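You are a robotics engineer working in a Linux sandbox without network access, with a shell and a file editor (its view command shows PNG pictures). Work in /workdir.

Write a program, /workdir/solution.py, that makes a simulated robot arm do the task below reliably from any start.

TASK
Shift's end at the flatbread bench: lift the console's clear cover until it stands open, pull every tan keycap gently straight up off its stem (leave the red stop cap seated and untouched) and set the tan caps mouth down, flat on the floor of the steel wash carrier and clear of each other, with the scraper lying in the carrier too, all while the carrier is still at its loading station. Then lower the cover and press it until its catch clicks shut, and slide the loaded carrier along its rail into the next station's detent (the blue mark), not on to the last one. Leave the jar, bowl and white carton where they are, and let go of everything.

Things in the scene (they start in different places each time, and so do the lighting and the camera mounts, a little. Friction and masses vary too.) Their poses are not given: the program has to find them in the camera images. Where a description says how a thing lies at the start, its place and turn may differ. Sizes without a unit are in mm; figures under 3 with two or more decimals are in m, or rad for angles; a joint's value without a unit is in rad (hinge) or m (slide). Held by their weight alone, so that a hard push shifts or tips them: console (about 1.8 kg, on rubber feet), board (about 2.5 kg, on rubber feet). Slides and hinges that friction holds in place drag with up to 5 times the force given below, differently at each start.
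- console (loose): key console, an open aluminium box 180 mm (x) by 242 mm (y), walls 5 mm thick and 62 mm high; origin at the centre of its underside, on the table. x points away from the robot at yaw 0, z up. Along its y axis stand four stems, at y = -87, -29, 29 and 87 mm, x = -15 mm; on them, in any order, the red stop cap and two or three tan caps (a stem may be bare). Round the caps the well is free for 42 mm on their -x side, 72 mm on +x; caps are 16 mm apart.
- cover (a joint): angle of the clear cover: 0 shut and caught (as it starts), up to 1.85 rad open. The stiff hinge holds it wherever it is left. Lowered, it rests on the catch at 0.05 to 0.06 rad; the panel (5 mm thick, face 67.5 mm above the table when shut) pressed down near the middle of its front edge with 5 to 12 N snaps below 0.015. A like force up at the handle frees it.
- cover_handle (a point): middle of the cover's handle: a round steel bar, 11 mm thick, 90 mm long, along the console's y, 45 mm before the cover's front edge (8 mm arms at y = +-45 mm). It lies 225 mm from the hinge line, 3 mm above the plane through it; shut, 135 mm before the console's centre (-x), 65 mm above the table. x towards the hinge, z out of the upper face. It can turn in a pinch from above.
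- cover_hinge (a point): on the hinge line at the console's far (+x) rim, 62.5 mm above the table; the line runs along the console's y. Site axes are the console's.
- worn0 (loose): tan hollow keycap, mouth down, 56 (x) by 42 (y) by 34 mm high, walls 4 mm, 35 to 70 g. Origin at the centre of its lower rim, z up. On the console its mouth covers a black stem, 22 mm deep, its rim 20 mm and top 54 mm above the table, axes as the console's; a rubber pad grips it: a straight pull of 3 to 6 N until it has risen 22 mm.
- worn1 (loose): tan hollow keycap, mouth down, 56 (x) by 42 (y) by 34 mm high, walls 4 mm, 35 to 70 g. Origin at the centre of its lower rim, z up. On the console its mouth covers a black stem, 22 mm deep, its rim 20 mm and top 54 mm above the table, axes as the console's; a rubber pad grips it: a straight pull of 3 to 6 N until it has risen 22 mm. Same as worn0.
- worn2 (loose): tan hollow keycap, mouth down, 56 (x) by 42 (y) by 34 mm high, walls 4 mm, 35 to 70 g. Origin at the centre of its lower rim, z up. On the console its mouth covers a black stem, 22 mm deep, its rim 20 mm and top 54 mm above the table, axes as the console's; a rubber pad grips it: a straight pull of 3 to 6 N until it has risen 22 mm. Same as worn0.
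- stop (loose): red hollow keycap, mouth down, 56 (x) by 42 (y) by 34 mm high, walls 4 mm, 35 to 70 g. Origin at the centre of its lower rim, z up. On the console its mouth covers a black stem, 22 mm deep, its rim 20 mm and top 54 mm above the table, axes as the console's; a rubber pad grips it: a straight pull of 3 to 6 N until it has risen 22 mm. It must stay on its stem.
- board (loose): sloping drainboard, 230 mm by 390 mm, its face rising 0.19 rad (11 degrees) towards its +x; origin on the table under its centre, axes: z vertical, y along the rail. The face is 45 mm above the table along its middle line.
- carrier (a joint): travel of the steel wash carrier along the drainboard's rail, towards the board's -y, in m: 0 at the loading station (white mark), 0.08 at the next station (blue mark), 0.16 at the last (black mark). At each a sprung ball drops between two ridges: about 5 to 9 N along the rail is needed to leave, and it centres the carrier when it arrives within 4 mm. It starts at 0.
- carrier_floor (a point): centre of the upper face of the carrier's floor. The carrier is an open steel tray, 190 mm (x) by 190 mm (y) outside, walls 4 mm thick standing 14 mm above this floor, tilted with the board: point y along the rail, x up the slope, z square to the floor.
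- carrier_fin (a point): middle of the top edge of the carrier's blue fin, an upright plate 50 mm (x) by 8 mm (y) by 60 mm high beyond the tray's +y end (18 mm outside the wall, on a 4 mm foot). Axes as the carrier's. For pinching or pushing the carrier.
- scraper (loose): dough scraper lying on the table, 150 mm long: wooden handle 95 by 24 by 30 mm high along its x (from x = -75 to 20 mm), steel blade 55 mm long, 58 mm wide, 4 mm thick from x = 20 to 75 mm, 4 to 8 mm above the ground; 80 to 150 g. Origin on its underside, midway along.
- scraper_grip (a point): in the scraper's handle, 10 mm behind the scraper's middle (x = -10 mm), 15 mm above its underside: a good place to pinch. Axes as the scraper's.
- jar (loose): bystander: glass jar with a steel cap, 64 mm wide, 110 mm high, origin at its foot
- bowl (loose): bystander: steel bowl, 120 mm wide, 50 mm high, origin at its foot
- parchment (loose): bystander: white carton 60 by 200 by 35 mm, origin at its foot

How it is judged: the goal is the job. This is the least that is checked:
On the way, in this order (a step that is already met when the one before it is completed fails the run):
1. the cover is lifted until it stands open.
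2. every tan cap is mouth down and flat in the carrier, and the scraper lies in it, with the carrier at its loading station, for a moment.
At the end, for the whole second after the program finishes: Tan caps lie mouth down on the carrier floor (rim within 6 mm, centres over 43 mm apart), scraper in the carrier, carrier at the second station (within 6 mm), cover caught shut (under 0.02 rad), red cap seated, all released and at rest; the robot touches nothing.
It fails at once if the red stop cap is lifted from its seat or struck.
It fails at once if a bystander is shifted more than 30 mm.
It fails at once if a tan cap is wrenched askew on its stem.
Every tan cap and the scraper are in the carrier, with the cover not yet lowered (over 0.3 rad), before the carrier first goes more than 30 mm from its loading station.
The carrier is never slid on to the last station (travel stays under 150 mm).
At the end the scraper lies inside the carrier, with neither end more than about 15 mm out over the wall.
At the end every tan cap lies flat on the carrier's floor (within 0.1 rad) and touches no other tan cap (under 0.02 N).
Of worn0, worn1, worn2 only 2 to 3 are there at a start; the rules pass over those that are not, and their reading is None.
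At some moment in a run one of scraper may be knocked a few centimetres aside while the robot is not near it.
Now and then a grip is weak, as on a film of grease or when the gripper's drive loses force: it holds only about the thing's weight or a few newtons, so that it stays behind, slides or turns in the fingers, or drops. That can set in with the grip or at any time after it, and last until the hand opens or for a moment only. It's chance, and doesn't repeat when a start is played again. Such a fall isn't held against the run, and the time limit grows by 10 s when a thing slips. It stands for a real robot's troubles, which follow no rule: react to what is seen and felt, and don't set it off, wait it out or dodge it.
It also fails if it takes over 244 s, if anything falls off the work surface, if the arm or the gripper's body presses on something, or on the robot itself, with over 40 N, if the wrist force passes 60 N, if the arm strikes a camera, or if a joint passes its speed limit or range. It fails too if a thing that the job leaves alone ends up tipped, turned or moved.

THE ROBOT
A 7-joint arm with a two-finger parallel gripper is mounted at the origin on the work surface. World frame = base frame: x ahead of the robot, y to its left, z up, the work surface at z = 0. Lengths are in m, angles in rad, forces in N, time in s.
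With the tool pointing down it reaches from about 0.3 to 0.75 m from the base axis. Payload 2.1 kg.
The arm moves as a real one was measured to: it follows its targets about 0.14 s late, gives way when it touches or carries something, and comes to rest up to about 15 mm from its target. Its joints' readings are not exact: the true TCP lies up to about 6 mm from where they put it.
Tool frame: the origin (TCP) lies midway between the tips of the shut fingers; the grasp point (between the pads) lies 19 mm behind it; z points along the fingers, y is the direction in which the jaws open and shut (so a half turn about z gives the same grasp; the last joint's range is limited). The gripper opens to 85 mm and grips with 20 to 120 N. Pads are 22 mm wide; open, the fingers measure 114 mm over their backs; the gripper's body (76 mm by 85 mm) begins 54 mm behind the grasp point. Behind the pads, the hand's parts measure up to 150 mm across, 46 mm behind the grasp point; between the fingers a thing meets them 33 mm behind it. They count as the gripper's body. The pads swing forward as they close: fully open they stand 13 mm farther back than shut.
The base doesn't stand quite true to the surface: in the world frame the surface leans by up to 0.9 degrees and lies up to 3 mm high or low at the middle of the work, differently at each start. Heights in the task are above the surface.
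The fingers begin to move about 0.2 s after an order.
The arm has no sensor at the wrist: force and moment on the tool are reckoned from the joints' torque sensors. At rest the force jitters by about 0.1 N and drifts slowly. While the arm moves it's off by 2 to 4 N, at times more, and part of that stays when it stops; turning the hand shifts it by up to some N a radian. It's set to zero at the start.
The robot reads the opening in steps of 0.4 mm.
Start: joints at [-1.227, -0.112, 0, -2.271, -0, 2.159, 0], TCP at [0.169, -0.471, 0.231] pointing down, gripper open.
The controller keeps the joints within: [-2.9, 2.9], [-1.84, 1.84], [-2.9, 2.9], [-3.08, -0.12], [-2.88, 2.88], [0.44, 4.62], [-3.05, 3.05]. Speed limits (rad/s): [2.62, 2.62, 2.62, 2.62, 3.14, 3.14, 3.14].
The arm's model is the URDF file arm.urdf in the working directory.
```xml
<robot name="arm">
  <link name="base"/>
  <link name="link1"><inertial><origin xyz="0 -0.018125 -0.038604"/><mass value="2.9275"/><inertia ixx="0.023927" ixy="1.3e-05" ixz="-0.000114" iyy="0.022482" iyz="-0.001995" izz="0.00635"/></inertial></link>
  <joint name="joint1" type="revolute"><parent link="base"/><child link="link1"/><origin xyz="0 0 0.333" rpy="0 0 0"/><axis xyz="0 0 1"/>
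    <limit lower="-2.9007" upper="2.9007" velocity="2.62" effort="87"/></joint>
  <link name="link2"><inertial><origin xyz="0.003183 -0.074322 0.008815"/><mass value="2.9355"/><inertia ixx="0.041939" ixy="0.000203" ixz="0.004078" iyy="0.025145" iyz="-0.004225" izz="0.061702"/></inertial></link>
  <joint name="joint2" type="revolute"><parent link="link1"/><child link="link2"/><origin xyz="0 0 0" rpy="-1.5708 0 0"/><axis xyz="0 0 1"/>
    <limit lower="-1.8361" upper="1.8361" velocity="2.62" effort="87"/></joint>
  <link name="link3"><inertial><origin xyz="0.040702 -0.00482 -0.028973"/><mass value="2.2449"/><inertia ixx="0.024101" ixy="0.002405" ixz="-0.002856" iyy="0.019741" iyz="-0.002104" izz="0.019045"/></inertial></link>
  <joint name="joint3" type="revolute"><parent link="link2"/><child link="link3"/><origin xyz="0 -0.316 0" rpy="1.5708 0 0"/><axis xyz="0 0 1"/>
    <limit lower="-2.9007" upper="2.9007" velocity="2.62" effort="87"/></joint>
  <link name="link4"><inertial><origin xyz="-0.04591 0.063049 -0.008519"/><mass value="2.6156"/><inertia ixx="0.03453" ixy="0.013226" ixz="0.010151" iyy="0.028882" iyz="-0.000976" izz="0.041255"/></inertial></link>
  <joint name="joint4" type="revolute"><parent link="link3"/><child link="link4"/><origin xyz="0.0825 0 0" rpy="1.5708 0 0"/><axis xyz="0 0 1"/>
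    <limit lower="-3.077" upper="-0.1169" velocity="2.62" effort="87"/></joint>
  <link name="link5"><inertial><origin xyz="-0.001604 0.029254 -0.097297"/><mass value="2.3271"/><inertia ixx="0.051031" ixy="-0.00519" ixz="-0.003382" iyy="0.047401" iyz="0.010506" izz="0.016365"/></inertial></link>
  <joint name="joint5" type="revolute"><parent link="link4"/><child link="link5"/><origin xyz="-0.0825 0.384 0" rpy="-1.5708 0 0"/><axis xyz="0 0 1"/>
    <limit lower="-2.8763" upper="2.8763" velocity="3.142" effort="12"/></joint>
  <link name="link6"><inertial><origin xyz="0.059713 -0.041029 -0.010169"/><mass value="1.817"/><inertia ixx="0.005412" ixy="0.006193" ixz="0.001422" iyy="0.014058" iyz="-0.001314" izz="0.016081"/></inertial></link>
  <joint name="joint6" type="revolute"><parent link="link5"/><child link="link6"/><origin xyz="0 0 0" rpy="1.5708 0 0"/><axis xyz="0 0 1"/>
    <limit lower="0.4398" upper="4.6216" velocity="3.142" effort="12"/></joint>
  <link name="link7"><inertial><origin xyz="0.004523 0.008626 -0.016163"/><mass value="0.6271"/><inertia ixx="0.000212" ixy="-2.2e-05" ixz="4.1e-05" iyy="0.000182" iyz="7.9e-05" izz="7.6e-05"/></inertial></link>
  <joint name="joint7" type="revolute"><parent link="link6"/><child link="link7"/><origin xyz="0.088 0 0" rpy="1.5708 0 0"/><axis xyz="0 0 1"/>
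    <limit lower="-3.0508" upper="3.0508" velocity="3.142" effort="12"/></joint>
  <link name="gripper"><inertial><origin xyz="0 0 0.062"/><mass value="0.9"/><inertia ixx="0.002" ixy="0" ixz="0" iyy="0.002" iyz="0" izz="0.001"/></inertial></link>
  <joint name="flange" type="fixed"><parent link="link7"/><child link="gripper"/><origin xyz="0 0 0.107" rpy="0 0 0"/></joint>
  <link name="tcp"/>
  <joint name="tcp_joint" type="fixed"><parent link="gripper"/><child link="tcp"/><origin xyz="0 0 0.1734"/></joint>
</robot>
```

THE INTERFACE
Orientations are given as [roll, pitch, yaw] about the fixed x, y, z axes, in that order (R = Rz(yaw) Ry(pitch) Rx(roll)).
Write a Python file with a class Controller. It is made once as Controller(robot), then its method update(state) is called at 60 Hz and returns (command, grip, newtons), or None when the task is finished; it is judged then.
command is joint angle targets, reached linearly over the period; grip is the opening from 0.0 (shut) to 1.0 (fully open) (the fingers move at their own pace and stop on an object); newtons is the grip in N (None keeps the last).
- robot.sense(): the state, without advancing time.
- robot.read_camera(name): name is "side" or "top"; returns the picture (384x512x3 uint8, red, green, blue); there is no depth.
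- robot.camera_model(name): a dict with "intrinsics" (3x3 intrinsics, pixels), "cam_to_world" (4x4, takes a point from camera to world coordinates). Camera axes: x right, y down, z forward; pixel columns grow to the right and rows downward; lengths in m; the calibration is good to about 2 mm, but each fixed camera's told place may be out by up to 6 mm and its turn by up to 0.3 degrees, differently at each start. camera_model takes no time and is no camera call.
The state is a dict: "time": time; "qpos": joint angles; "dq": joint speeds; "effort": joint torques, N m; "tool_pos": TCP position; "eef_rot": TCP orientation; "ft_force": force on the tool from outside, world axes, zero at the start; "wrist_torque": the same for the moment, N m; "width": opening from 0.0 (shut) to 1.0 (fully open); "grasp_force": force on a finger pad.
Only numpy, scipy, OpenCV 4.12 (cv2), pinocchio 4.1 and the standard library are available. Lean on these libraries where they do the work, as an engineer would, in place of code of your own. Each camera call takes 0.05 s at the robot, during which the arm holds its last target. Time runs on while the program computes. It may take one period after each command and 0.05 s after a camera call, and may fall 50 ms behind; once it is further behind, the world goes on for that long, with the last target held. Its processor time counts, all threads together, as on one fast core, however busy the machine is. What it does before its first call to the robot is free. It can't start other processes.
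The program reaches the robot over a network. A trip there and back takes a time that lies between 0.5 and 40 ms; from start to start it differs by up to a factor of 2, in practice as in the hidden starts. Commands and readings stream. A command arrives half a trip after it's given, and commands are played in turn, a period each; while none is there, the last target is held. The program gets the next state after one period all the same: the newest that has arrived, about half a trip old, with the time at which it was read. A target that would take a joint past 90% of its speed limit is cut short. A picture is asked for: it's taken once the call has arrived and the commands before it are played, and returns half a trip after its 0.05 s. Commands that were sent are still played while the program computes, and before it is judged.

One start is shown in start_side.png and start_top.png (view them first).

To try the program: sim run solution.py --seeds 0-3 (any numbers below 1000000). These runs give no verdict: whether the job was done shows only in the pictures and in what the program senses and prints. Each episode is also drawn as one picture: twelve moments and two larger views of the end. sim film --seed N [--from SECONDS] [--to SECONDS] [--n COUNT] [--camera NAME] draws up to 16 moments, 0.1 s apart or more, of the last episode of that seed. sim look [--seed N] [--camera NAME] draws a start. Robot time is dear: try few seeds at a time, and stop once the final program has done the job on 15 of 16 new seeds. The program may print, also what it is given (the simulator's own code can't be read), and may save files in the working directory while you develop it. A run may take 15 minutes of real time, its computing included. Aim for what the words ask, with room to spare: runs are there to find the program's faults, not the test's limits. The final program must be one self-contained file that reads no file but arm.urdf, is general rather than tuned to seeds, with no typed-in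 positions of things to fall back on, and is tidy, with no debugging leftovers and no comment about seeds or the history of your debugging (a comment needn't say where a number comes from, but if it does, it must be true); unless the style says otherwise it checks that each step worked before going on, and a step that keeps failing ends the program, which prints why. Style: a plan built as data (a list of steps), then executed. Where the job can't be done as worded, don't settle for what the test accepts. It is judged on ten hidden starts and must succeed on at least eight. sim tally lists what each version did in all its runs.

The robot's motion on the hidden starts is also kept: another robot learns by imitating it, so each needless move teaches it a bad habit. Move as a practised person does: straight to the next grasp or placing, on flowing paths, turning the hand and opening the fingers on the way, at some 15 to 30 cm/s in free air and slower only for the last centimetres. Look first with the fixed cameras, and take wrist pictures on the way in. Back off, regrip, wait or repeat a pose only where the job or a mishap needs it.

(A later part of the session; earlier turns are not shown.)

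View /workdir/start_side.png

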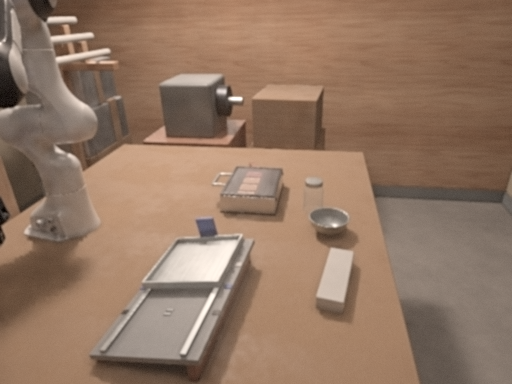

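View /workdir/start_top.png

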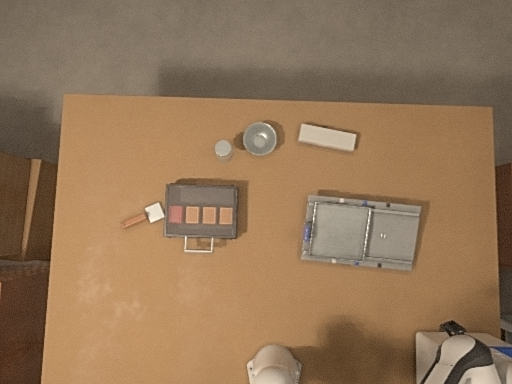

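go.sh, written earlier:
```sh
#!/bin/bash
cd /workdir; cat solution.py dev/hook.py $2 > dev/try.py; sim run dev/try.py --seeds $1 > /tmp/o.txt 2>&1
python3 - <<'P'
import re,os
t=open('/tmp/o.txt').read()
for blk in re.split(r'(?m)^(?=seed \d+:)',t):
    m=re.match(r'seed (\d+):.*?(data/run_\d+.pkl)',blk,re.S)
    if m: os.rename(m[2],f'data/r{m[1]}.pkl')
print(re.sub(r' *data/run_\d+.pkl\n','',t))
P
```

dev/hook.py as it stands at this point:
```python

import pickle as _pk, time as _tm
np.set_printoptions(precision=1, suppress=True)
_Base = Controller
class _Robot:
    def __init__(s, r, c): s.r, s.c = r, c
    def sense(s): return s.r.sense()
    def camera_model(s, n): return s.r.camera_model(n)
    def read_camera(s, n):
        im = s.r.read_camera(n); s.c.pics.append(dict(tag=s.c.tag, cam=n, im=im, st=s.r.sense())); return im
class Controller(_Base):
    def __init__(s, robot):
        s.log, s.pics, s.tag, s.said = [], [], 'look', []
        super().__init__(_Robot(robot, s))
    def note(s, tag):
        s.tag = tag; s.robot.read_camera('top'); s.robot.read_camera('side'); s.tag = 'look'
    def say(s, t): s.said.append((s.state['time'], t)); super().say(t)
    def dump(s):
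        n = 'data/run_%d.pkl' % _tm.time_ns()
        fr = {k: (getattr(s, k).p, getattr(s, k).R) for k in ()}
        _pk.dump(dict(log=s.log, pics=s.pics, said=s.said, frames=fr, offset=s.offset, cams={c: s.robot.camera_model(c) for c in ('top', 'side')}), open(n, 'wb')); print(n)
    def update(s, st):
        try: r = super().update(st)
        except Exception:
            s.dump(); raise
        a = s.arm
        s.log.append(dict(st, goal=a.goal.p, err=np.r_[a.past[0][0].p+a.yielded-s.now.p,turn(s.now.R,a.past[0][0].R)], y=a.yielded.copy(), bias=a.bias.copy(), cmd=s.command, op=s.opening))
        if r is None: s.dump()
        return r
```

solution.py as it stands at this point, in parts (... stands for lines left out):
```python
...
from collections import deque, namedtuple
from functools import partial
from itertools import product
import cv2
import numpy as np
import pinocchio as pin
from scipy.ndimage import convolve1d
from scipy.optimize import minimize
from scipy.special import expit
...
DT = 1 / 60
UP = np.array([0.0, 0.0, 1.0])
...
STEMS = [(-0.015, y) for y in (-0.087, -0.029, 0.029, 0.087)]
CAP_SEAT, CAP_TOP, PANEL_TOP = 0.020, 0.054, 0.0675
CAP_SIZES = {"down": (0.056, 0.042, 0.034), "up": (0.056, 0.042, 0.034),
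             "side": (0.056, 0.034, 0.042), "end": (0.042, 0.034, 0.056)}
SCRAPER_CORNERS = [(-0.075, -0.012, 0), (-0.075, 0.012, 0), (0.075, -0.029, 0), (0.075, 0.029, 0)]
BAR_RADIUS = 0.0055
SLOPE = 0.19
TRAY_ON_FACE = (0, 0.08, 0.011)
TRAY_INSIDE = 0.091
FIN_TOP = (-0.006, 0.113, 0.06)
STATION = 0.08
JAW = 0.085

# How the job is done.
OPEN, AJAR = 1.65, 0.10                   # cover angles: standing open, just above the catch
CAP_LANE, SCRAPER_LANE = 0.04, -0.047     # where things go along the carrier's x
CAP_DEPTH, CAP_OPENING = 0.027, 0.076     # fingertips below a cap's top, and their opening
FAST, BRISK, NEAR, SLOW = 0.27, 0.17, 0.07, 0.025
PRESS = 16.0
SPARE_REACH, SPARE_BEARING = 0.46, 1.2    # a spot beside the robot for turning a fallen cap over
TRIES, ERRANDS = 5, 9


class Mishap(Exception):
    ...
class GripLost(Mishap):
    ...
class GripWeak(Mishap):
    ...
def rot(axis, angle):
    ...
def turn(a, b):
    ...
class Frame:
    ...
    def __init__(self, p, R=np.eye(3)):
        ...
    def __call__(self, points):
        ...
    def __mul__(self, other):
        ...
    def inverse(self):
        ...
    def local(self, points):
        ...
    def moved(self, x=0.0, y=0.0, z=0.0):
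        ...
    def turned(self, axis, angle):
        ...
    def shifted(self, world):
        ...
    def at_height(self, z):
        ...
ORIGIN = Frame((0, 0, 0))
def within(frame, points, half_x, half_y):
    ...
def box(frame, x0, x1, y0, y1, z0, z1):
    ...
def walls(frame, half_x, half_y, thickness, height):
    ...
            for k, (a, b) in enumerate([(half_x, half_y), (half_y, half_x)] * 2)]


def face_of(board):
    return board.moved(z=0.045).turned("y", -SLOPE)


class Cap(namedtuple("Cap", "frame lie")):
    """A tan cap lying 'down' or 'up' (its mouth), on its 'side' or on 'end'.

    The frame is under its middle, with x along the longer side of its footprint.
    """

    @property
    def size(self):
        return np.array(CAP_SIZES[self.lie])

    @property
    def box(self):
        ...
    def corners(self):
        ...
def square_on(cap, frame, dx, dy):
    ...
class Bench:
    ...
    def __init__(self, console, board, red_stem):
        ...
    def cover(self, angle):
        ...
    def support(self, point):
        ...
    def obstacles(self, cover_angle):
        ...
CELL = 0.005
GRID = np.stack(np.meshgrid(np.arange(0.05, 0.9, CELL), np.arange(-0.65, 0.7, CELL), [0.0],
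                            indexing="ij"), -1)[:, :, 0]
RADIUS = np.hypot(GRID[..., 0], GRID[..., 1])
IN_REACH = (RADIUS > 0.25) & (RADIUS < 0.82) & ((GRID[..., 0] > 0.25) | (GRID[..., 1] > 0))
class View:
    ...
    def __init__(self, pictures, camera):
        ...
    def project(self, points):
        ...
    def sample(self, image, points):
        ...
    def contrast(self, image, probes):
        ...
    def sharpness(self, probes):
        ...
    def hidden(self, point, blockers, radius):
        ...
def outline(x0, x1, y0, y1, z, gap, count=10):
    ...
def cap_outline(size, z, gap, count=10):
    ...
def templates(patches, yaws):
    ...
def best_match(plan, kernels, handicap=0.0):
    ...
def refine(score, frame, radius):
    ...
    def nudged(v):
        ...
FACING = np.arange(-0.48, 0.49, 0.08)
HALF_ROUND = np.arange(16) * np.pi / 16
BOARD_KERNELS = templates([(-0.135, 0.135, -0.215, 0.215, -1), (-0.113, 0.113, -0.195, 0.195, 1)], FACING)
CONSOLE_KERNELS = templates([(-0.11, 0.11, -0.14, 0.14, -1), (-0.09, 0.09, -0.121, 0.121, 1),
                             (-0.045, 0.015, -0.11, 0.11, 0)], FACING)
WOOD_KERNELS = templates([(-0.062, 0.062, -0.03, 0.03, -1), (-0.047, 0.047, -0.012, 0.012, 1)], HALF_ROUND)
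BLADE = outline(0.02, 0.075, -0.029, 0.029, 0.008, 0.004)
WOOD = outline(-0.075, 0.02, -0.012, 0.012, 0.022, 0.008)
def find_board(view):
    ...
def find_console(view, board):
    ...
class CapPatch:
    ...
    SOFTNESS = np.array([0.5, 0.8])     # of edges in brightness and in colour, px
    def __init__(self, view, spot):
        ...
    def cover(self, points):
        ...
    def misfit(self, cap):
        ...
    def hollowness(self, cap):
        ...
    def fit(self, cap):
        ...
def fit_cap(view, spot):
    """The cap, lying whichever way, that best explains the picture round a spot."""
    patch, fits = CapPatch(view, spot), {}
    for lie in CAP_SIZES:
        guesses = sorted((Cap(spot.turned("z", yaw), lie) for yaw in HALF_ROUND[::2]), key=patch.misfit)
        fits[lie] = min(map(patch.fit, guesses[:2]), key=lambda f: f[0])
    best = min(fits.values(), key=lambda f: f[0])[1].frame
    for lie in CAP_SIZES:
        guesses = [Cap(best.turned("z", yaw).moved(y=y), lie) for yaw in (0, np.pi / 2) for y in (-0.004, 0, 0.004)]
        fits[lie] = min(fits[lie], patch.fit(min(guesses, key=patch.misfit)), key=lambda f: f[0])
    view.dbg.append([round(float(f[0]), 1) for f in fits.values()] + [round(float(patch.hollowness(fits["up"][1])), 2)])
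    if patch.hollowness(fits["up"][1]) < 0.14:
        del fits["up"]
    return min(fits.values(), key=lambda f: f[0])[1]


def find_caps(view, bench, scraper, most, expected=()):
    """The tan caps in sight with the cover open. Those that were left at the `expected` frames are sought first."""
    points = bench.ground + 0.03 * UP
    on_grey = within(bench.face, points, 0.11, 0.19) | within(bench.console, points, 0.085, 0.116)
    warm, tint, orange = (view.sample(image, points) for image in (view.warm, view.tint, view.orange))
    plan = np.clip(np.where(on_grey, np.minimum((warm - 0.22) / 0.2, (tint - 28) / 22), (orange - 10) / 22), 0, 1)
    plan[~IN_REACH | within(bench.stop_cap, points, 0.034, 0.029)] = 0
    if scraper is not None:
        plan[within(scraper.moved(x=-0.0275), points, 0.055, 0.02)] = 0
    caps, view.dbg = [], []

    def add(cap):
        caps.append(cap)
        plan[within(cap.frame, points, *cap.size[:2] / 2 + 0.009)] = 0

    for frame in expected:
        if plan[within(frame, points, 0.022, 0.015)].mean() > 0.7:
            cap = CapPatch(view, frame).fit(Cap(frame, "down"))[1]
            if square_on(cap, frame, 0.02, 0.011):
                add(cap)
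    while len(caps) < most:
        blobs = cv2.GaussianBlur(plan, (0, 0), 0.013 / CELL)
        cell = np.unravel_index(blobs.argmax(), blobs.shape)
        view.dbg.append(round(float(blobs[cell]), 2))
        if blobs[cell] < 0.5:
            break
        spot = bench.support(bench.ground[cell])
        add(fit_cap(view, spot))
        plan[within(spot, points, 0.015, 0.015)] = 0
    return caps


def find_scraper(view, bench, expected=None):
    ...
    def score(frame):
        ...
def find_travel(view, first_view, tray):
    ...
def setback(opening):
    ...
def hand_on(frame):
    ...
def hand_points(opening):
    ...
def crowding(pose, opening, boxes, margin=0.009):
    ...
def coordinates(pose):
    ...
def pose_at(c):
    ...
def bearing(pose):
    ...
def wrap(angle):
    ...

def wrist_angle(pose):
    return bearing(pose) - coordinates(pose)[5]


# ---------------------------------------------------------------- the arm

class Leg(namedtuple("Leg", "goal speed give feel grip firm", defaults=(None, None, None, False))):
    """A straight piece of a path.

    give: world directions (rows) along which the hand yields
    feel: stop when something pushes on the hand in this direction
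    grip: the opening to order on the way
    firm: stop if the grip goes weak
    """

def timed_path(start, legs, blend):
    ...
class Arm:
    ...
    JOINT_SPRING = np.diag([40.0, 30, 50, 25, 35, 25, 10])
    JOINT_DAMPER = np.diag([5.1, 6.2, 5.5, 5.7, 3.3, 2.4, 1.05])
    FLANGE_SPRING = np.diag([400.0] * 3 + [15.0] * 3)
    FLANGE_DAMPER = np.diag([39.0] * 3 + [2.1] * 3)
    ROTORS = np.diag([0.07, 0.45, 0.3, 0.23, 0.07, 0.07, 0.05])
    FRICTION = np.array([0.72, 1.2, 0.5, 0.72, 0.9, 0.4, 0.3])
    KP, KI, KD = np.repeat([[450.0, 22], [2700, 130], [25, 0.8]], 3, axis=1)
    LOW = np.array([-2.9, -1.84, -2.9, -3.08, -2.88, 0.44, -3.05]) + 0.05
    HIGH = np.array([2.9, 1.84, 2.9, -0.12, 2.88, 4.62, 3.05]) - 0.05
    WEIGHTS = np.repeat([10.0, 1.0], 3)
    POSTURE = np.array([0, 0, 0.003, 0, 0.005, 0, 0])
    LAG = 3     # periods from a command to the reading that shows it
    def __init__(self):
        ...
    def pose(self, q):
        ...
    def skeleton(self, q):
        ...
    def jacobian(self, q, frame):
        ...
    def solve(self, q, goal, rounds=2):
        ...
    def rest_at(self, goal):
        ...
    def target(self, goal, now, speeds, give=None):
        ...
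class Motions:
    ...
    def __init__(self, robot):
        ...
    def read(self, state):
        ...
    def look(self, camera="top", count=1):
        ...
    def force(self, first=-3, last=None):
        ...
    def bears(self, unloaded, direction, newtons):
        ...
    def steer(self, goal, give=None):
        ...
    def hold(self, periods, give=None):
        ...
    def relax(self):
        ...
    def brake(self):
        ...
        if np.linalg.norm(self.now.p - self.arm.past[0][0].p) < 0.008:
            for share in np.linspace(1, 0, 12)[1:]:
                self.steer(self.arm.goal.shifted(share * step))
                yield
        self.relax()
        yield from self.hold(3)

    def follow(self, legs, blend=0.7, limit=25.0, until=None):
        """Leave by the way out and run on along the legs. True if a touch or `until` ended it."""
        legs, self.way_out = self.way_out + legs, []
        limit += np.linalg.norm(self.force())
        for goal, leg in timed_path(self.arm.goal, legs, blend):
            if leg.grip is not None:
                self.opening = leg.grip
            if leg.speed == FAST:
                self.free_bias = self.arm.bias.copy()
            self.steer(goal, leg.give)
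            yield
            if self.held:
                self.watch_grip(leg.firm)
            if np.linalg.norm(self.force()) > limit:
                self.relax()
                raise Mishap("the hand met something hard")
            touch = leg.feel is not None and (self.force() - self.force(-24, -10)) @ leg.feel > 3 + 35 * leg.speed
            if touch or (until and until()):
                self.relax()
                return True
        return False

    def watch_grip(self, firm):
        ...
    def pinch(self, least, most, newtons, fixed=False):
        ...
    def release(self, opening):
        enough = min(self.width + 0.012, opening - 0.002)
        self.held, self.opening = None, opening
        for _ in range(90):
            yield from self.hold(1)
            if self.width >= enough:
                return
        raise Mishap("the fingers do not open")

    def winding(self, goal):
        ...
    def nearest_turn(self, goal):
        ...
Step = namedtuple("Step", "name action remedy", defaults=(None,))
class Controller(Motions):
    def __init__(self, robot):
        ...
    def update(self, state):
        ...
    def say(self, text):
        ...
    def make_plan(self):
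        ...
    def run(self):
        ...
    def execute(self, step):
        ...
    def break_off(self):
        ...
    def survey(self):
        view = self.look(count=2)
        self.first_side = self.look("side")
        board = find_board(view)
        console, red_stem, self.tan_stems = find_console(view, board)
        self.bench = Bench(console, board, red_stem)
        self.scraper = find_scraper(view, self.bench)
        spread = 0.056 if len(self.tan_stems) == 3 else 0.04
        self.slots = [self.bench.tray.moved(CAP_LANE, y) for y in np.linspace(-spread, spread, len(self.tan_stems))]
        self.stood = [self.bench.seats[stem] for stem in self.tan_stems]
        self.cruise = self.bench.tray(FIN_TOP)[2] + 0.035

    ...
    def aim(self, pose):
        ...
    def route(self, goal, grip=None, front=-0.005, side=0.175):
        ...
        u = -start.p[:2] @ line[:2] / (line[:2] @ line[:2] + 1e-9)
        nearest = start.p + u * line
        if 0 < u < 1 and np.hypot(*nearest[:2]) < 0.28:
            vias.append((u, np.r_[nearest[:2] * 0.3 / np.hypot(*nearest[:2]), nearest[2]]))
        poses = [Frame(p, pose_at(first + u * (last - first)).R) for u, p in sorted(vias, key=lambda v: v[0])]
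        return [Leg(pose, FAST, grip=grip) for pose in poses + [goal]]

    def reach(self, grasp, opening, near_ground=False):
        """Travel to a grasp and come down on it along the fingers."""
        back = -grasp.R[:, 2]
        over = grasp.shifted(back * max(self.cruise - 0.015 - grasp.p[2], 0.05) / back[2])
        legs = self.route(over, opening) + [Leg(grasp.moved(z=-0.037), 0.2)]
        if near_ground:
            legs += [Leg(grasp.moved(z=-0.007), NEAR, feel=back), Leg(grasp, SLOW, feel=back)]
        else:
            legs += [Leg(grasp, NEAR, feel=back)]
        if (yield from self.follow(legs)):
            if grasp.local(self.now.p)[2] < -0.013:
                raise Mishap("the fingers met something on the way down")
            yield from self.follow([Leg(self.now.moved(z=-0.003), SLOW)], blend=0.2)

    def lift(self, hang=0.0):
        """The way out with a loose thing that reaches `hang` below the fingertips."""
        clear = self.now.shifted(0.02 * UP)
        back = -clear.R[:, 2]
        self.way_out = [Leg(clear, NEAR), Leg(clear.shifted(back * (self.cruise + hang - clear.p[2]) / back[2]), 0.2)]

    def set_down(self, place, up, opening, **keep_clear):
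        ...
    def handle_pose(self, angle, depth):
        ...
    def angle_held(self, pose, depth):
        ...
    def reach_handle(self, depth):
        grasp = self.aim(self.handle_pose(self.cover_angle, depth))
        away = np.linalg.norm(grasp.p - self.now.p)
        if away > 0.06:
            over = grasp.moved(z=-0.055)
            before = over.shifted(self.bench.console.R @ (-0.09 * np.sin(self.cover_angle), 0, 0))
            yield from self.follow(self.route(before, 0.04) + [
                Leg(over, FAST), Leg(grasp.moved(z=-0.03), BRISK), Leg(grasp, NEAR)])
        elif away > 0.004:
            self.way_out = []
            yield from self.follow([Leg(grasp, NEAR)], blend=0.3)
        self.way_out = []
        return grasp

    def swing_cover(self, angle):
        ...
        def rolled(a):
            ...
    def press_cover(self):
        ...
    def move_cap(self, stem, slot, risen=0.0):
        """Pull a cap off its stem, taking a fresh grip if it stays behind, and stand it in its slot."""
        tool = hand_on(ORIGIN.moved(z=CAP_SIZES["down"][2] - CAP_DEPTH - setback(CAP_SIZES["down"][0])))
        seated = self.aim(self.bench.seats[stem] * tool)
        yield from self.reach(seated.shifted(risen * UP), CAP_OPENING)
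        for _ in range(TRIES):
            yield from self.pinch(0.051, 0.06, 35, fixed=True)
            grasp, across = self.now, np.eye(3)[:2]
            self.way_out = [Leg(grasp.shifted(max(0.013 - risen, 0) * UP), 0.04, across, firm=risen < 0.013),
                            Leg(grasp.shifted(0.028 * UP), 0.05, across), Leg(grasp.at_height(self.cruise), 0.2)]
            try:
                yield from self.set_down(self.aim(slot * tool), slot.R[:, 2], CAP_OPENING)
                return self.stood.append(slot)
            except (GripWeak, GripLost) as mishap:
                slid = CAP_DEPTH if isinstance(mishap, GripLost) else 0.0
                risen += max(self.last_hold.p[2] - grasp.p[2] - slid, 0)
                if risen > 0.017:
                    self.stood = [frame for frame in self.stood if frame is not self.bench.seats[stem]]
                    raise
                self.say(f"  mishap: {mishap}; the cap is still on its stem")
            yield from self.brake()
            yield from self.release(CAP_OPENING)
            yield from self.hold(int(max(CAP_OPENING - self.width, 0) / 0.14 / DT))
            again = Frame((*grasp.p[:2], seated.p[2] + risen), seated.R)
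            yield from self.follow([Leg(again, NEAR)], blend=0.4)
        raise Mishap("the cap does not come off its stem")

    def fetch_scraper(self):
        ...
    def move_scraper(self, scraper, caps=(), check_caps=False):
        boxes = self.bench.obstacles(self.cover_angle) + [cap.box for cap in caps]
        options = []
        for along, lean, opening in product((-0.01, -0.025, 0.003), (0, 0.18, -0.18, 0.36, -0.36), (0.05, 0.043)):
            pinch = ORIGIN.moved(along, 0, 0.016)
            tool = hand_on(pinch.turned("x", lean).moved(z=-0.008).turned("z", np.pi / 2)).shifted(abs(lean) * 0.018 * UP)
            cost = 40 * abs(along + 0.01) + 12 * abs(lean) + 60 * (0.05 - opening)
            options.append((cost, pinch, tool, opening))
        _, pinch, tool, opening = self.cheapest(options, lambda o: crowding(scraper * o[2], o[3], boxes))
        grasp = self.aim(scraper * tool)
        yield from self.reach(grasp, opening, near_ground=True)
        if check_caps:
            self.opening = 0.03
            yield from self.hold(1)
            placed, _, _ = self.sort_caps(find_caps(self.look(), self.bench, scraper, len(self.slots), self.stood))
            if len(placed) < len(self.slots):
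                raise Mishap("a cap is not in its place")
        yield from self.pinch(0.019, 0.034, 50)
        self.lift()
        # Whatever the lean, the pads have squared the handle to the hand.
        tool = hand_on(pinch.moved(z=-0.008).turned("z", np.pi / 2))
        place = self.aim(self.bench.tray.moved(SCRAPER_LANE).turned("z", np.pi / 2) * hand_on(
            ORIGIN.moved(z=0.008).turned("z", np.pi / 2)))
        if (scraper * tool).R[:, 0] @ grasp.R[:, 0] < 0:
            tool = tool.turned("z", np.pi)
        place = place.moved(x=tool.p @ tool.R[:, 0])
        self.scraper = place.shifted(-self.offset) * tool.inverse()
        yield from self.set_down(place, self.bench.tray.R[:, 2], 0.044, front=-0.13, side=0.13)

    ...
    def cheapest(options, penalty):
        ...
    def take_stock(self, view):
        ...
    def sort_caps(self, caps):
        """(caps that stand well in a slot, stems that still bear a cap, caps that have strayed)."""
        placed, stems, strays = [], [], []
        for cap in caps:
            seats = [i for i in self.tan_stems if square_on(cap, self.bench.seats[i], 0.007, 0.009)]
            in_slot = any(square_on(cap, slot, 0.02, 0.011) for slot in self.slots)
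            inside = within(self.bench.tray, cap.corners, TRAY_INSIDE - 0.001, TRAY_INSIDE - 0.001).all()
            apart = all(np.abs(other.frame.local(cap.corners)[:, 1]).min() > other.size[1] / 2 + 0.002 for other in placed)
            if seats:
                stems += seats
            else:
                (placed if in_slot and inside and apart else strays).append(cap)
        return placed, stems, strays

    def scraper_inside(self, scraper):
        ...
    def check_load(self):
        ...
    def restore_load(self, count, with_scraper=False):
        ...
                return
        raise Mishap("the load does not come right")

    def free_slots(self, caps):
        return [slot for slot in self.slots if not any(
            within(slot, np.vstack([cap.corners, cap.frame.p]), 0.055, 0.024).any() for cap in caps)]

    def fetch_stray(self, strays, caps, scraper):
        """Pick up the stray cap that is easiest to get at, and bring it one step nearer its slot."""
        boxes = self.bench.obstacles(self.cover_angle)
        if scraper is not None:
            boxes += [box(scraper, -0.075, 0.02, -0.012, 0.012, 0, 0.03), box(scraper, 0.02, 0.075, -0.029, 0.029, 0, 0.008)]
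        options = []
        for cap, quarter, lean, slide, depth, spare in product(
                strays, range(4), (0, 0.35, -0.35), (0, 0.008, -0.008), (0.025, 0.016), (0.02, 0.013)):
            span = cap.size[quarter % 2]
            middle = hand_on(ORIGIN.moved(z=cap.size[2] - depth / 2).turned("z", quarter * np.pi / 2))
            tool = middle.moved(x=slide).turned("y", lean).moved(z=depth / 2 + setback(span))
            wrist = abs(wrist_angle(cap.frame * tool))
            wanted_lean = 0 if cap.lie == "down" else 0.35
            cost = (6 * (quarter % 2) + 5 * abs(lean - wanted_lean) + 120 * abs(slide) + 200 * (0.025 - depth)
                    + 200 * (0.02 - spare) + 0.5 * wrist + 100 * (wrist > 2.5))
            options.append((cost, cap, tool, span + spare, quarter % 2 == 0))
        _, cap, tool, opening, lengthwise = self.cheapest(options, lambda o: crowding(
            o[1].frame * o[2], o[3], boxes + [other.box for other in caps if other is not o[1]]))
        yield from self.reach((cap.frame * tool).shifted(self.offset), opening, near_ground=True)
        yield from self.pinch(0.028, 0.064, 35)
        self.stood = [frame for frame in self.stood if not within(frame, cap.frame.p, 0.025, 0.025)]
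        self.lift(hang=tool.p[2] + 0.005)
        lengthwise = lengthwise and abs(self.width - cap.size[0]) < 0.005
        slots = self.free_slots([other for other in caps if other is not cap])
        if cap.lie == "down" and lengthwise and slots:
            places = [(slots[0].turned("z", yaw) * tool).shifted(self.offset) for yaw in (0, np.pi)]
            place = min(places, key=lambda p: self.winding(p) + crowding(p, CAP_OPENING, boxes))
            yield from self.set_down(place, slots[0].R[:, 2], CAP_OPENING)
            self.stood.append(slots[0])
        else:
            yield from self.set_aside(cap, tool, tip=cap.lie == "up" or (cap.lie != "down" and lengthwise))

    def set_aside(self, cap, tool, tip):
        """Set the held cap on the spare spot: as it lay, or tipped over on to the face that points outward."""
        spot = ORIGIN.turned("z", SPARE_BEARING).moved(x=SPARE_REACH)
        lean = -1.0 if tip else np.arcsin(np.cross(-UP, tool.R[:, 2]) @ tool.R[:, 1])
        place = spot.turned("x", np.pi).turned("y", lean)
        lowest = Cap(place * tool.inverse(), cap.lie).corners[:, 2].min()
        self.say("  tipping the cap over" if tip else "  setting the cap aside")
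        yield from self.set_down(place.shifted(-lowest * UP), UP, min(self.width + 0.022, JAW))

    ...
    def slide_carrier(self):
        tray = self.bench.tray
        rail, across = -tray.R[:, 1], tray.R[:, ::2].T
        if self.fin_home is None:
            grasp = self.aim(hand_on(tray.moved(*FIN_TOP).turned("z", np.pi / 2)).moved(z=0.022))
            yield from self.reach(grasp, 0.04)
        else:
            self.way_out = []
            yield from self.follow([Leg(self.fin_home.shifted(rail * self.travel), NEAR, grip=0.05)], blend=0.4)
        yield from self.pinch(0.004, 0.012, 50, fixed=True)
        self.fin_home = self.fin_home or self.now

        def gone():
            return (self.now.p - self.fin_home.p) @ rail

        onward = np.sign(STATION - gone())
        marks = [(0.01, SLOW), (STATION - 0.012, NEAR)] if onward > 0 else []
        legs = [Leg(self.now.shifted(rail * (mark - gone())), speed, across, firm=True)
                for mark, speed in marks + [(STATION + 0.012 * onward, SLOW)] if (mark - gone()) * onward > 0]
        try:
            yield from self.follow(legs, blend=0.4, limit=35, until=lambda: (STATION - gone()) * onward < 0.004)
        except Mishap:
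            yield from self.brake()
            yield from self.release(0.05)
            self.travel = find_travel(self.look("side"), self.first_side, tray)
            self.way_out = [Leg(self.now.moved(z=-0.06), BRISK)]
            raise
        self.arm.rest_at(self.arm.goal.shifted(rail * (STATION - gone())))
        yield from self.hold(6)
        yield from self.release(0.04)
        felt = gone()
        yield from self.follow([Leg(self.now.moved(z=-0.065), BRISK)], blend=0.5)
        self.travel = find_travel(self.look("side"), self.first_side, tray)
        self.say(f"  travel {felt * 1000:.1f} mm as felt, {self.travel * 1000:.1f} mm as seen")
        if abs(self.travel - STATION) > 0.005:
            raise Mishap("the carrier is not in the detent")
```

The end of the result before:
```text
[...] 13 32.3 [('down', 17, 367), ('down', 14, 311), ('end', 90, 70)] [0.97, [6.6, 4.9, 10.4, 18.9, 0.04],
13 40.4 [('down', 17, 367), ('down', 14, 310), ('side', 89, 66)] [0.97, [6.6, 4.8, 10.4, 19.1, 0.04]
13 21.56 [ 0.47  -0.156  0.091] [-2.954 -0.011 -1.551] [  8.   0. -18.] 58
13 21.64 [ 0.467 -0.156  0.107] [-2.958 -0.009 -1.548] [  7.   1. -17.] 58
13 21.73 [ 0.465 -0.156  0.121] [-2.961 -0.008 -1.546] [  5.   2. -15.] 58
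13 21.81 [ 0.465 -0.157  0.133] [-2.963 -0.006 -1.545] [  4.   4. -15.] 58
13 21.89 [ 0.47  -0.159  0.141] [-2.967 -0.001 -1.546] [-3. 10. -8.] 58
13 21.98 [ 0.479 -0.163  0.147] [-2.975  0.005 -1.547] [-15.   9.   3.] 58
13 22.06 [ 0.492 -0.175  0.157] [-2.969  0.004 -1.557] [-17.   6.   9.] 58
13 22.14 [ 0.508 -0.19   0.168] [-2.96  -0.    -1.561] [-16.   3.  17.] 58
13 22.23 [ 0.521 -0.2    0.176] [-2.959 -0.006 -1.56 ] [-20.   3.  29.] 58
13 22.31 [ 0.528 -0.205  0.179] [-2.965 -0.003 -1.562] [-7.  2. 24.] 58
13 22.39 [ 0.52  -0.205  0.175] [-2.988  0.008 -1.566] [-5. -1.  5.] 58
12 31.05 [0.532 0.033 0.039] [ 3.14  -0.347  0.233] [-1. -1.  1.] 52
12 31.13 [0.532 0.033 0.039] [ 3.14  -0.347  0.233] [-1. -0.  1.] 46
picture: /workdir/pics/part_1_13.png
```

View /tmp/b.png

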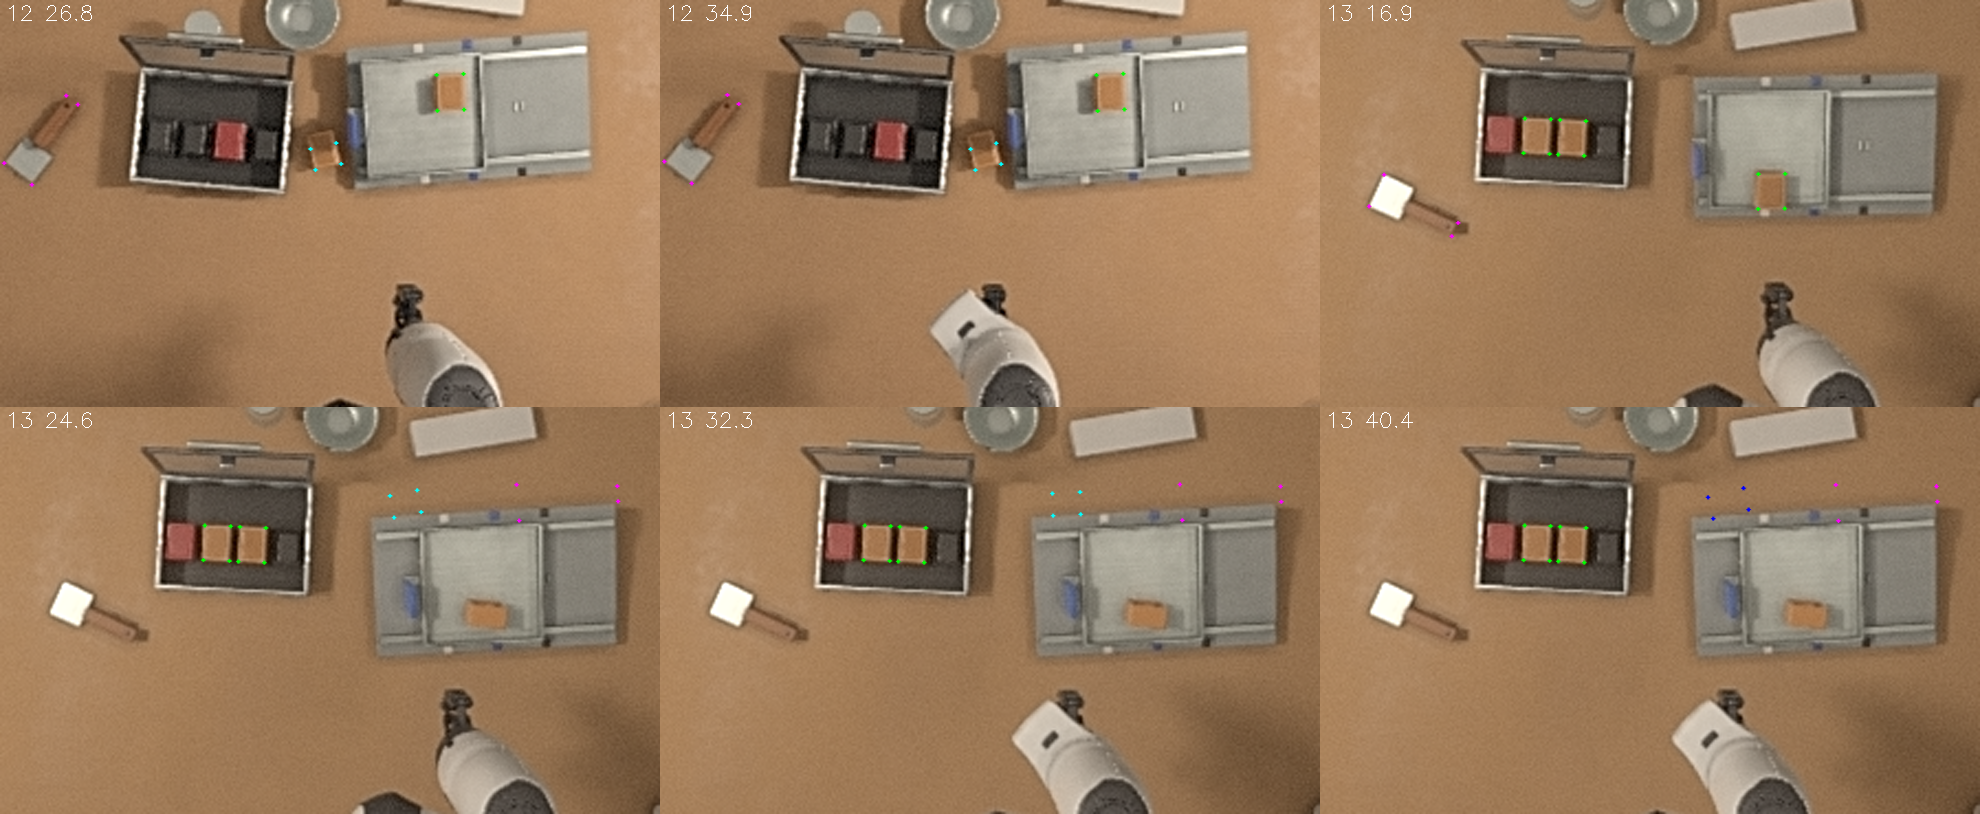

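```bash
cd /workdir; python3 - <<'E'
s=open('solution.py').read()
def R(a,b,n=1):
    global s
    assert s.count(a)>=1,a
    s=s.replace(a,b)
R("CAP_LANE, SCRAPER_LANE = 0.04, -0.047     # where things go along the carrier's x","CAP_LANE, SCRAPER_LANE = -0.036, 0.035    # on the carrier's x; caps that slide downhill end square on the wall")
R("CAP_DEPTH, CAP_OPENING = 0.027, 0.076     # fingertips below a cap's top, and their opening","CAP_DEPTH = 0.027                         # of the fingertips below a cap's top\nCAP_OPENING, CAP_RELEASE = 0.076, 0.066")
R('class Cap(namedtuple("Cap", "frame lie")):','class Cap(namedtuple("Cap", "frame lie readings", defaults=((),))):')
R("""longer side of its footprint.
""","""longer side of its footprint.
    readings: (misfit, cap) for each way of lying that was tried on the picture.
""")
R("""        del fits["up"]
    return min(fits.values(), key=lambda f: f[0])[1]""","""        fits["up"] = fits["down"][0] + 4, fits["down"][1]._replace(lie="up")
    return min(fits.values(), key=lambda f: f[0])[1]._replace(readings=list(fits.values()))""")
R("""        if plan[within(frame, points, 0.022, 0.015)].mean() > 0.7:
            cap = CapPatch(view, frame).fit(Cap(frame, "down"))[1]
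            if square_on(cap, frame, 0.02, 0.011):
                add(cap)
""","""        near = within(frame, points, 0.07, 0.03)
        filled, start = max(((plan[near][within(f, points[near], 0.028, 0.015)].mean(), f)
                             for f in (frame.moved(x=-slid) for slid in np.arange(0, 0.031, 0.005))), key=lambda f: f[0])
        if filled > 0.65:
            cap = CapPatch(view, start).fit(Cap(start, "down"))[1]
            if square_on(cap, start, 0.015, 0.011):
                add(cap)
""")
R("Those that were left at the `expected` frames are sought first.","\n\n    Those that were left at the `expected` frames are sought first, there and a little downhill.\n    ")
R("open. \n\n","open.\n\n")
R("square_on(cap, slot, 0.02, 0.011) for","square_on(cap, slot.moved(x=-0.011), 0.024, 0.011) for")
R("cap.corners, TRAY_INSIDE - 0.001, TRAY_INSIDE - 0.001)","cap.corners, TRAY_INSIDE + 0.005, TRAY_INSIDE - 0.001)")
R("slot.R[:, 2], CAP_OPENING)","slot.R[:, 2], CAP_RELEASE)")
R("self.bench.tray.R[:, 2], 0.044,","self.bench.tray.R[:, 2], self.width + 0.015,")
R("enough = min(self.width + 0.012, opening - 0.002)","enough = min(self.width + 0.012, opening - 0.003)")
# lifting guard
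R('"goal speed give feel grip firm", defaults=(None, None, None, False)','"goal speed give feel grip firm loose", defaults=(None, None, None, False, False)')
R("    firm: stop if the grip goes weak\n","    firm: stop if the grip goes weak\n    loose: stop if the thing being lifted turns out to be held down\n")
R("        limit += np.linalg.norm(self.force())\n","        at_first = self.force()\n")
R("""            if np.linalg.norm(self.force()) > limit:
                self.relax()
                raise Mishap("the hand met something hard")""","""            if np.linalg.norm(self.force() - at_first) > limit or (leg.loose and self.force()[2] < at_first[2] - 12):
                self.relax()
                raise Mishap("something is in the way of the hand")""")
R("limit=25.0","limit=28.0")
R("self.way_out = [Leg(clear, NEAR), Leg(clear.shifted(back * (self.cruise + hang - clear.p[2]) / back[2]), 0.2)]",
  "self.way_out = [Leg(clear, NEAR, firm=True, loose=True),\n                        Leg(clear.shifted(back * (self.cruise + hang - clear.p[2]) / back[2]), 0.2)]")
# approach
R('''    def reach(self, grasp, opening, near_ground=False):
        """Travel to a grasp and come down on it along the fingers."""
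        back = -grasp.R[:, 2]
        over = grasp.shifted(back * max(self.cruise - 0.015 - grasp.p[2], 0.05) / back[2])
        legs = self.route(over, opening) + [Leg(grasp.moved(z=-0.037), 0.2)]
''','''    def approach(self, pose, opening, wary_from):
        """Legs to the point `wary_from` short of a tool pose, the last of them along the fingers."""
        back = -pose.R[:, 2]
        over = pose.shifted(back * max((self.cruise - 0.015 - pose.p[2]) / back[2], wary_from + 0.013))
        return self.route(over, opening) + [Leg(pose.moved(z=-wary_from), 0.2)]

    def reach(self, grasp, opening, near_ground=False, wary_from=0.037):
        """Travel to a grasp and come down on it, feeling the last of the way."""
        back = -grasp.R[:, 2]
        legs = self.approach(grasp, opening, wary_from)
''')
R("""            yield from self.follow([Leg(grasp, NEAR)], blend=0.3)""","""            in_line = grasp.moved(z=grasp.local(self.now.p)[2])
            yield from self.follow([Leg(in_line, NEAR), Leg(grasp, NEAR)], blend=0.3)""")
R("yield from self.reach(grasp, opening, near_ground=True)\n        if check_caps","yield from self.reach(grasp, opening, True, 0.042 if check_caps else 0.08)\n        if check_caps")
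a=s.index("    def fetch_stray(");b=s.index("    def set_aside(")
s=s[:a]+'''    def choose_grasp(self, strays, boxes, caps):
        """(cap, tool pose in its frame, opening, whether along its length) for the best grasp on any of the strays."""
        def penalty(option):
            _, cap, tool, opening, lengthwise = option
            around = boxes + [other.box for other in caps if not within(other.frame, cap.frame.p, 0.02, 0.015)]
            return sum(crowding(cap.frame * tool, gap, around) for gap in (opening, cap.size[0 if lengthwise else 1]))

        options = []
        for cap, quarter, lean, slide, depth, spare in product(
                strays, range(4), (0, 0.35, -0.35), (0, 0.008, -0.008), (0.025, 0.013), (0.02, 0.013)):
            span = cap.size[quarter % 2]
            middle = hand_on(ORIGIN.moved(z=cap.size[2] - depth / 2).turned("z", quarter * np.pi / 2))
            tool = middle.moved(x=slide).turned("y", lean).moved(z=depth / 2 + setback(span))
            wrist = abs(wrist_angle(cap.frame * tool))
            wanted_lean = 0 if cap.lie == "down" else 0.35      # leaning first makes the tipping a fuller turn
            cost = (8 * (quarter % 2) + 5 * abs(lean - wanted_lean) + 120 * abs(slide) + 200 * (0.025 - depth)
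                    + 200 * (0.02 - spare) + 0.5 * wrist + 1000 * (wrist > 2.5))
            options.append((cost, cap, tool, span + spare, quarter % 2 == 0))
        return self.cheapest(options, penalty)[1:]

    def sound(self, cap, tool):
        """Touch a cap's top with shut fingers. Returns the cap as its height shows it, and the arm's error in height."""
        top = (cap.frame * Frame((0, 0, cap.size[2]), tool.R)).shifted(self.offset)
        back, normal = -top.R[:, 2], cap.frame.R[:, 2]
        touched = yield from self.follow(self.approach(top, 0.0, 0.06) + [
            Leg(top.moved(z=-0.025), NEAR, feel=back), Leg(top.moved(z=cap.size[2] + 0.005), 0.035, feel=back)])
        self.way_out = [Leg(self.now.moved(z=-0.04), BRISK)]
        if not touched:
            raise Mishap("there is no cap where one was seen")
        height = cap.frame.local(self.now.p - self.offset)[2] - 0.011 * np.linalg.norm(np.cross(back, normal))

        def surplus(reading):
            return height - (0.004 if reading.lie == "up" else reading.size[2])

        cap = min(cap.readings or [(0, cap)], key=lambda r: r[0] + min((surplus(r[1]) / 0.005) ** 2, 12))[1]
        error = np.clip(surplus(cap), -0.012, 0.008)
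        perched = max(surplus(cap) - error, 0)
        sight = self.eye - cap.frame.p
        self.say(f"  its top is {height * 1000:.0f} mm high: it lies '{cap.lie}'")
        return cap._replace(frame=cap.frame.shifted(sight * perched / sight[2])), error

    def fetch_stray(self, strays, caps, scraper):
        """Pick up the stray cap that is easiest to get at, and bring it one step nearer its slot."""
        boxes = self.bench.obstacles(self.cover_angle)
        if scraper is not None:
            boxes += [box(scraper, -0.075, 0.02, -0.012, 0.012, 0, 0.03), box(scraper, 0.02, 0.075, -0.029, 0.029, 0, 0.008)]
        cap, tool, opening, lengthwise = self.choose_grasp(strays, boxes, caps)
        others, error = [other for other in caps if other is not cap], 0.0
        self.stood = [frame for frame in self.stood if not within(frame, cap.frame.p, 0.04, 0.025)]
        if cap.lie != "up":
            cap, error = yield from self.sound(cap, tool)
            cap, tool, opening, lengthwise = self.choose_grasp([cap], boxes, others)
        yield from self.reach((cap.frame * tool).shifted(self.offset + error * UP), opening, True, 0.07)
        yield from self.pinch(0.028, 0.064, 35)
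        self.lift(hang=tool.p[2] + 0.005)
        lengthwise = lengthwise and abs(self.width - cap.size[0]) < 0.005
        slots = self.free_slots(others)
        if cap.lie == "down" and lengthwise and slots:
            places = [(slots[0].turned("z", yaw) * tool).shifted(self.offset) for yaw in (0, np.pi)]
            place = min(places, key=lambda p: self.winding(p) + crowding(p, CAP_RELEASE, boxes))
            yield from self.set_down(place, slots[0].R[:, 2], CAP_RELEASE)
            self.stood.append(slots[0])
        else:
            yield from self.set_aside(cap, tool, tip=cap.lie == "up" or (cap.lie != "down" and lengthwise))

'''+s[b:]
R("""            around = boxes + [other.box for other in caps if not within(other.frame, cap.frame.p, 0.02, 0.015)]""","""            around = boxes + [other.box for other in caps if other is not cap]""")
R("        self.first_side = ","        self.eye = view.camera.p\n        self.first_side = ")
R("""hand_on(tray.moved(*FIN_TOP).turned("z", np.pi / 2)).moved(z=0.022))
            yield from self.reach(grasp, 0.04)""","""hand_on(tray.moved(0, *FIN_TOP[1:]).turned("z", np.pi / 2)).moved(z=0.02))
            yield from self.reach(grasp, 0.035, wary_from=0.03)""")
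R("yield from self.release(0.04)\n        felt","yield from self.release(0.028)\n        felt")
R("NEAR, grip=0.05)], blend=0.4)","NEAR, grip=0.04)], blend=0.4)")
R("            yield from self.release(0.05)\n","            yield from self.release(max(self.width + 0.01, 0.04))\n")
open('solution.py','w').write(s)
s=open('dev/hook.py').read()
s=s.replace("        if r is None: s.dump()","        if r is None or (np.linalg.norm(st['ft_force'])>45 and not hasattr(s,'_d')): s._d=1; s.dump()")
open('dev/hook.py','w').write(s)
E
dev/go.sh 12-15 dev/drop.py
```

```text
seed 12: ran (53.48 s, 1.93 s of it while the program computed)
  peaks (forces smoothed over 0.04 s; joint_speed as a share of its limit): {'wrist_N': 12.07, 'joint_speed': 0.7}
  printed:
       0.0 s  open the cover
       8.5 s  move the cap on stem 0 to the carrier
      15.2 s    set down +7 mm from the expected height
      15.5 s  move the cap on stem 3 to the carrier
      21.8 s  [forced drop at [553.6 128.8 147.9]]
      22.4 s    mishap: it slipped from the fingers
      24.7 s    seen: 1 caps in place, 0 on stems, astray: ['end']
      29.0 s    its top is 31 mm high: it lies 'down'
      36.1 s    set down +2 mm from the expected height
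      38.4 s    seen: 2 caps in place, 0 on stems, astray: []
      38.4 s  move the scraper to the carrier
      48.1 s    set down +9 mm from the expected height
      48.5 s  check the load
      51.8 s  the job is done
seed 13: ran (181.56 s, 10.57 s of it while the program computed)
  peaks (forces smoothed over 0.04 s; joint_speed as a share of its limit): {'wrist_N': 32.48, 'joint_speed': 0.44}
  printed:
       0.0 s  open the cover
       8.4 s  move the cap on stem 0 to the carrier
      13.7 s  [forced drop at [516.9 -50.5 148.1]]
      14.3 s    mishap: it slipped from the fingers
      16.5 s    seen: 1 caps in place, 2 on stems, astray: []
      16.5 s  move the cap on stem 1 to the carrier
      24.4 s    set down +37 mm from the expected height
      24.6 s  move the cap on stem 2 to the carrier
      32.0 s    set down +4 mm from the expected height
      32.3 s  move the scraper to the carrier
      36.8 s    mishap: a cap is not in its place
      40.6 s    seen: 1 caps in place, 0 on stems, astray: ['down', 'side']
      45.7 s    mishap: the grip went weak
      48.8 s    seen: 1 caps in place, 0 on stems, astray: ['down', 'side']
      54.1 s    mishap: the fingers shut to 0 mm
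      57.2 s    seen: 1 caps in place, 0 on stems, astray: ['down', 'side']
      66.3 s    set down +1 mm from the expected height
      68.6 s    seen: 1 caps in place, 0 on stems, astray: ['down', 'side']
      73.5 s    its top is 34 mm high: it lies 'down'
      78.6 s    set down +1 mm from the expected height
      80.6 s    seen: 1 caps in place, 0 on stems, astray: ['down', 'side']
      83.6 s    its top is 34 mm high: it lies 'down'
      88.6 s    set down +1 mm from the expected height
      90.6 s    seen: 1 caps in place, 0 on stems, astray: ['down', 'side']
      93.5 s    its top is 34 mm high: it lies 'down'
      98.6 s    set down +1 mm from the expected height
     100.6 s    seen: 1 caps in place, 0 on stems, astray: ['down', 'side']
     103.6 s    its top is 34 mm high: it lies 'down'
     108.6 s    set down +1 mm from the expected height
     110.7 s    seen: 1 caps in place, 0 on stems, astray: ['down', 'side']
     113.6 s    its top is 34 mm high: it lies 'down'
     118.6 s    set down +1 mm from the expected height
     120.7 s    seen: 1 caps in place, 0 on stems, astray: ['down', 'side']
     123.7 s    its top is 34 mm high: it lies 'down'
     128.7 s    set down +1 mm from the expected height
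     130.8 s    seen: 1 caps in place, 0 on stems, astray: ['down', 'side']
     133.9 s    its top is 34 mm high: it lies 'down'
     138.9 s    set down +1 mm from the expected height
     141.0 s    seen: 1 caps in place, 0 on stems, astray: ['down', 'side']
     144.3 s    its top is 34 mm high: it lies 'down'
     149.3 s    set down +1 mm from the expected height
     149.6 s    mishap: the load does not come right
     151.4 s    seen: 1 caps in place, 0 on stems, astray: ['down', 'side']
     154.7 s    its top is 34 mm high: it lies 'down'
     159.8 s    set down +1 mm from the expected height
     161.8 s    seen: 1 caps in place, 0 on stems, astray: ['down', 'side']
     164.8 s    its top is 34 mm high: it lies 'down'
     169.8 s    set down +1 mm from the expected height
     171.9 s    seen: 1 caps in place, 0 on stems, astray: ['down', 'side']
     175.1 s    its top is 34 mm high: it lies 'down'
     178.4 s    mishap: the grip went weak
     179.0 s  stopping: could not move the scraper to the carrier: the grip went weak
seed 14: ran (117.28 s, 5.55 s of it while the program computed)
  peaks (forces smoothed over 0.04 s; joint_speed as a share of its limit): {'wrist_N': 16.71, 'joint_speed': 0.64}
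  printed:
       0.0 s  open the cover
       8.5 s  move the cap on stem 0 to the carrier
      15.6 s    set down +12 mm from the expected height
      15.9 s  move the cap on stem 1 to the carrier
      23.1 s    set down +7 mm from the expected height
      23.4 s  move the cap on stem 2 to the carrier
      28.6 s  [forced drop at [507.7 226.  146.8]]
      29.3 s    mishap: it slipped from the fingers
      31.2 s    seen: 2 caps in place, 0 on stems, astray: ['end']
      35.3 s    its top is 55 mm high: it lies 'end'
      38.2 s    tipping the cap over
      42.8 s    set down -3 mm from the expected height
      45.9 s    seen: 2 caps in place, 0 on stems, astray: ['up']
      51.1 s    tipping the cap over
      55.8 s    set down +2 mm from the expected height
      58.9 s    seen: 1 caps in place, 0 on stems, astray: ['down', 'side']
      62.9 s    its top is 33 mm high: it lies 'side'
      66.1 s    tipping the cap over
      71.4 s    set down -9 mm from the expected height
      74.5 s    seen: 2 caps in place, 0 on stems, astray: ['down']
      78.7 s    its top is 26 mm high: it lies 'down'
      86.4 s    set down +1 mm from the expected height
      88.3 s    seen: 2 caps in place, 0 on stems, astray: ['down']
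      92.8 s    its top is 34 mm high: it lies 'down'
      97.9 s    set down +2 mm from the expected height
      99.8 s    seen: 3 caps in place, 0 on stems, astray: []
      99.8 s  move the scraper to the carrier
     109.1 s    set down +12 mm from the expected height
     109.5 s  check the load
     112.6 s    mishap: the load does not look right
     115.2 s    seen: 3 caps in place, 0 on stems, astray: []
     115.2 s  the job is done
seed 15: ran (57.61 s, 2.14 s of it while the program computed)
  peaks (forces smoothed over 0.04 s; joint_speed as a share of its limit): {'wrist_N': 12.34, 'joint_speed': 0.41}
  printed:
       0.0 s  open the cover
       8.1 s  move the cap on stem 0 to the carrier
      13.2 s  [forced drop at [492.5 -77.5 148.1]]
      13.8 s    mishap: it slipped from the fingers
      15.9 s    seen: 0 caps in place, 2 on stems, astray: ['down']
      19.2 s    its top is 28 mm high: it lies 'down'
      24.8 s    set down -6 mm from the expected height
      26.9 s    seen: 1 caps in place, 2 on stems, astray: []
      26.9 s  move the cap on stem 1 to the carrier
      34.1 s    set down +1 mm from the expected height
      34.4 s  move the cap on stem 2 to the carrier
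      41.8 s    set down +2 mm from the expected height
      42.1 s  move the scraper to the carrier
      52.4 s    set down -3 mm from the expected height
      52.8 s  check the load
      55.9 s  the job is done
seed 12 drawn, picture: /workdir/pics/film_48_12.png
seed 13 drawn, picture: /workdir/pics/film_48_13.png
seed 14 drawn, picture: /workdir/pics/film_48_14.png
seed 15 drawn, picture: /workdir/pics/film_48_15.png
4 run
```

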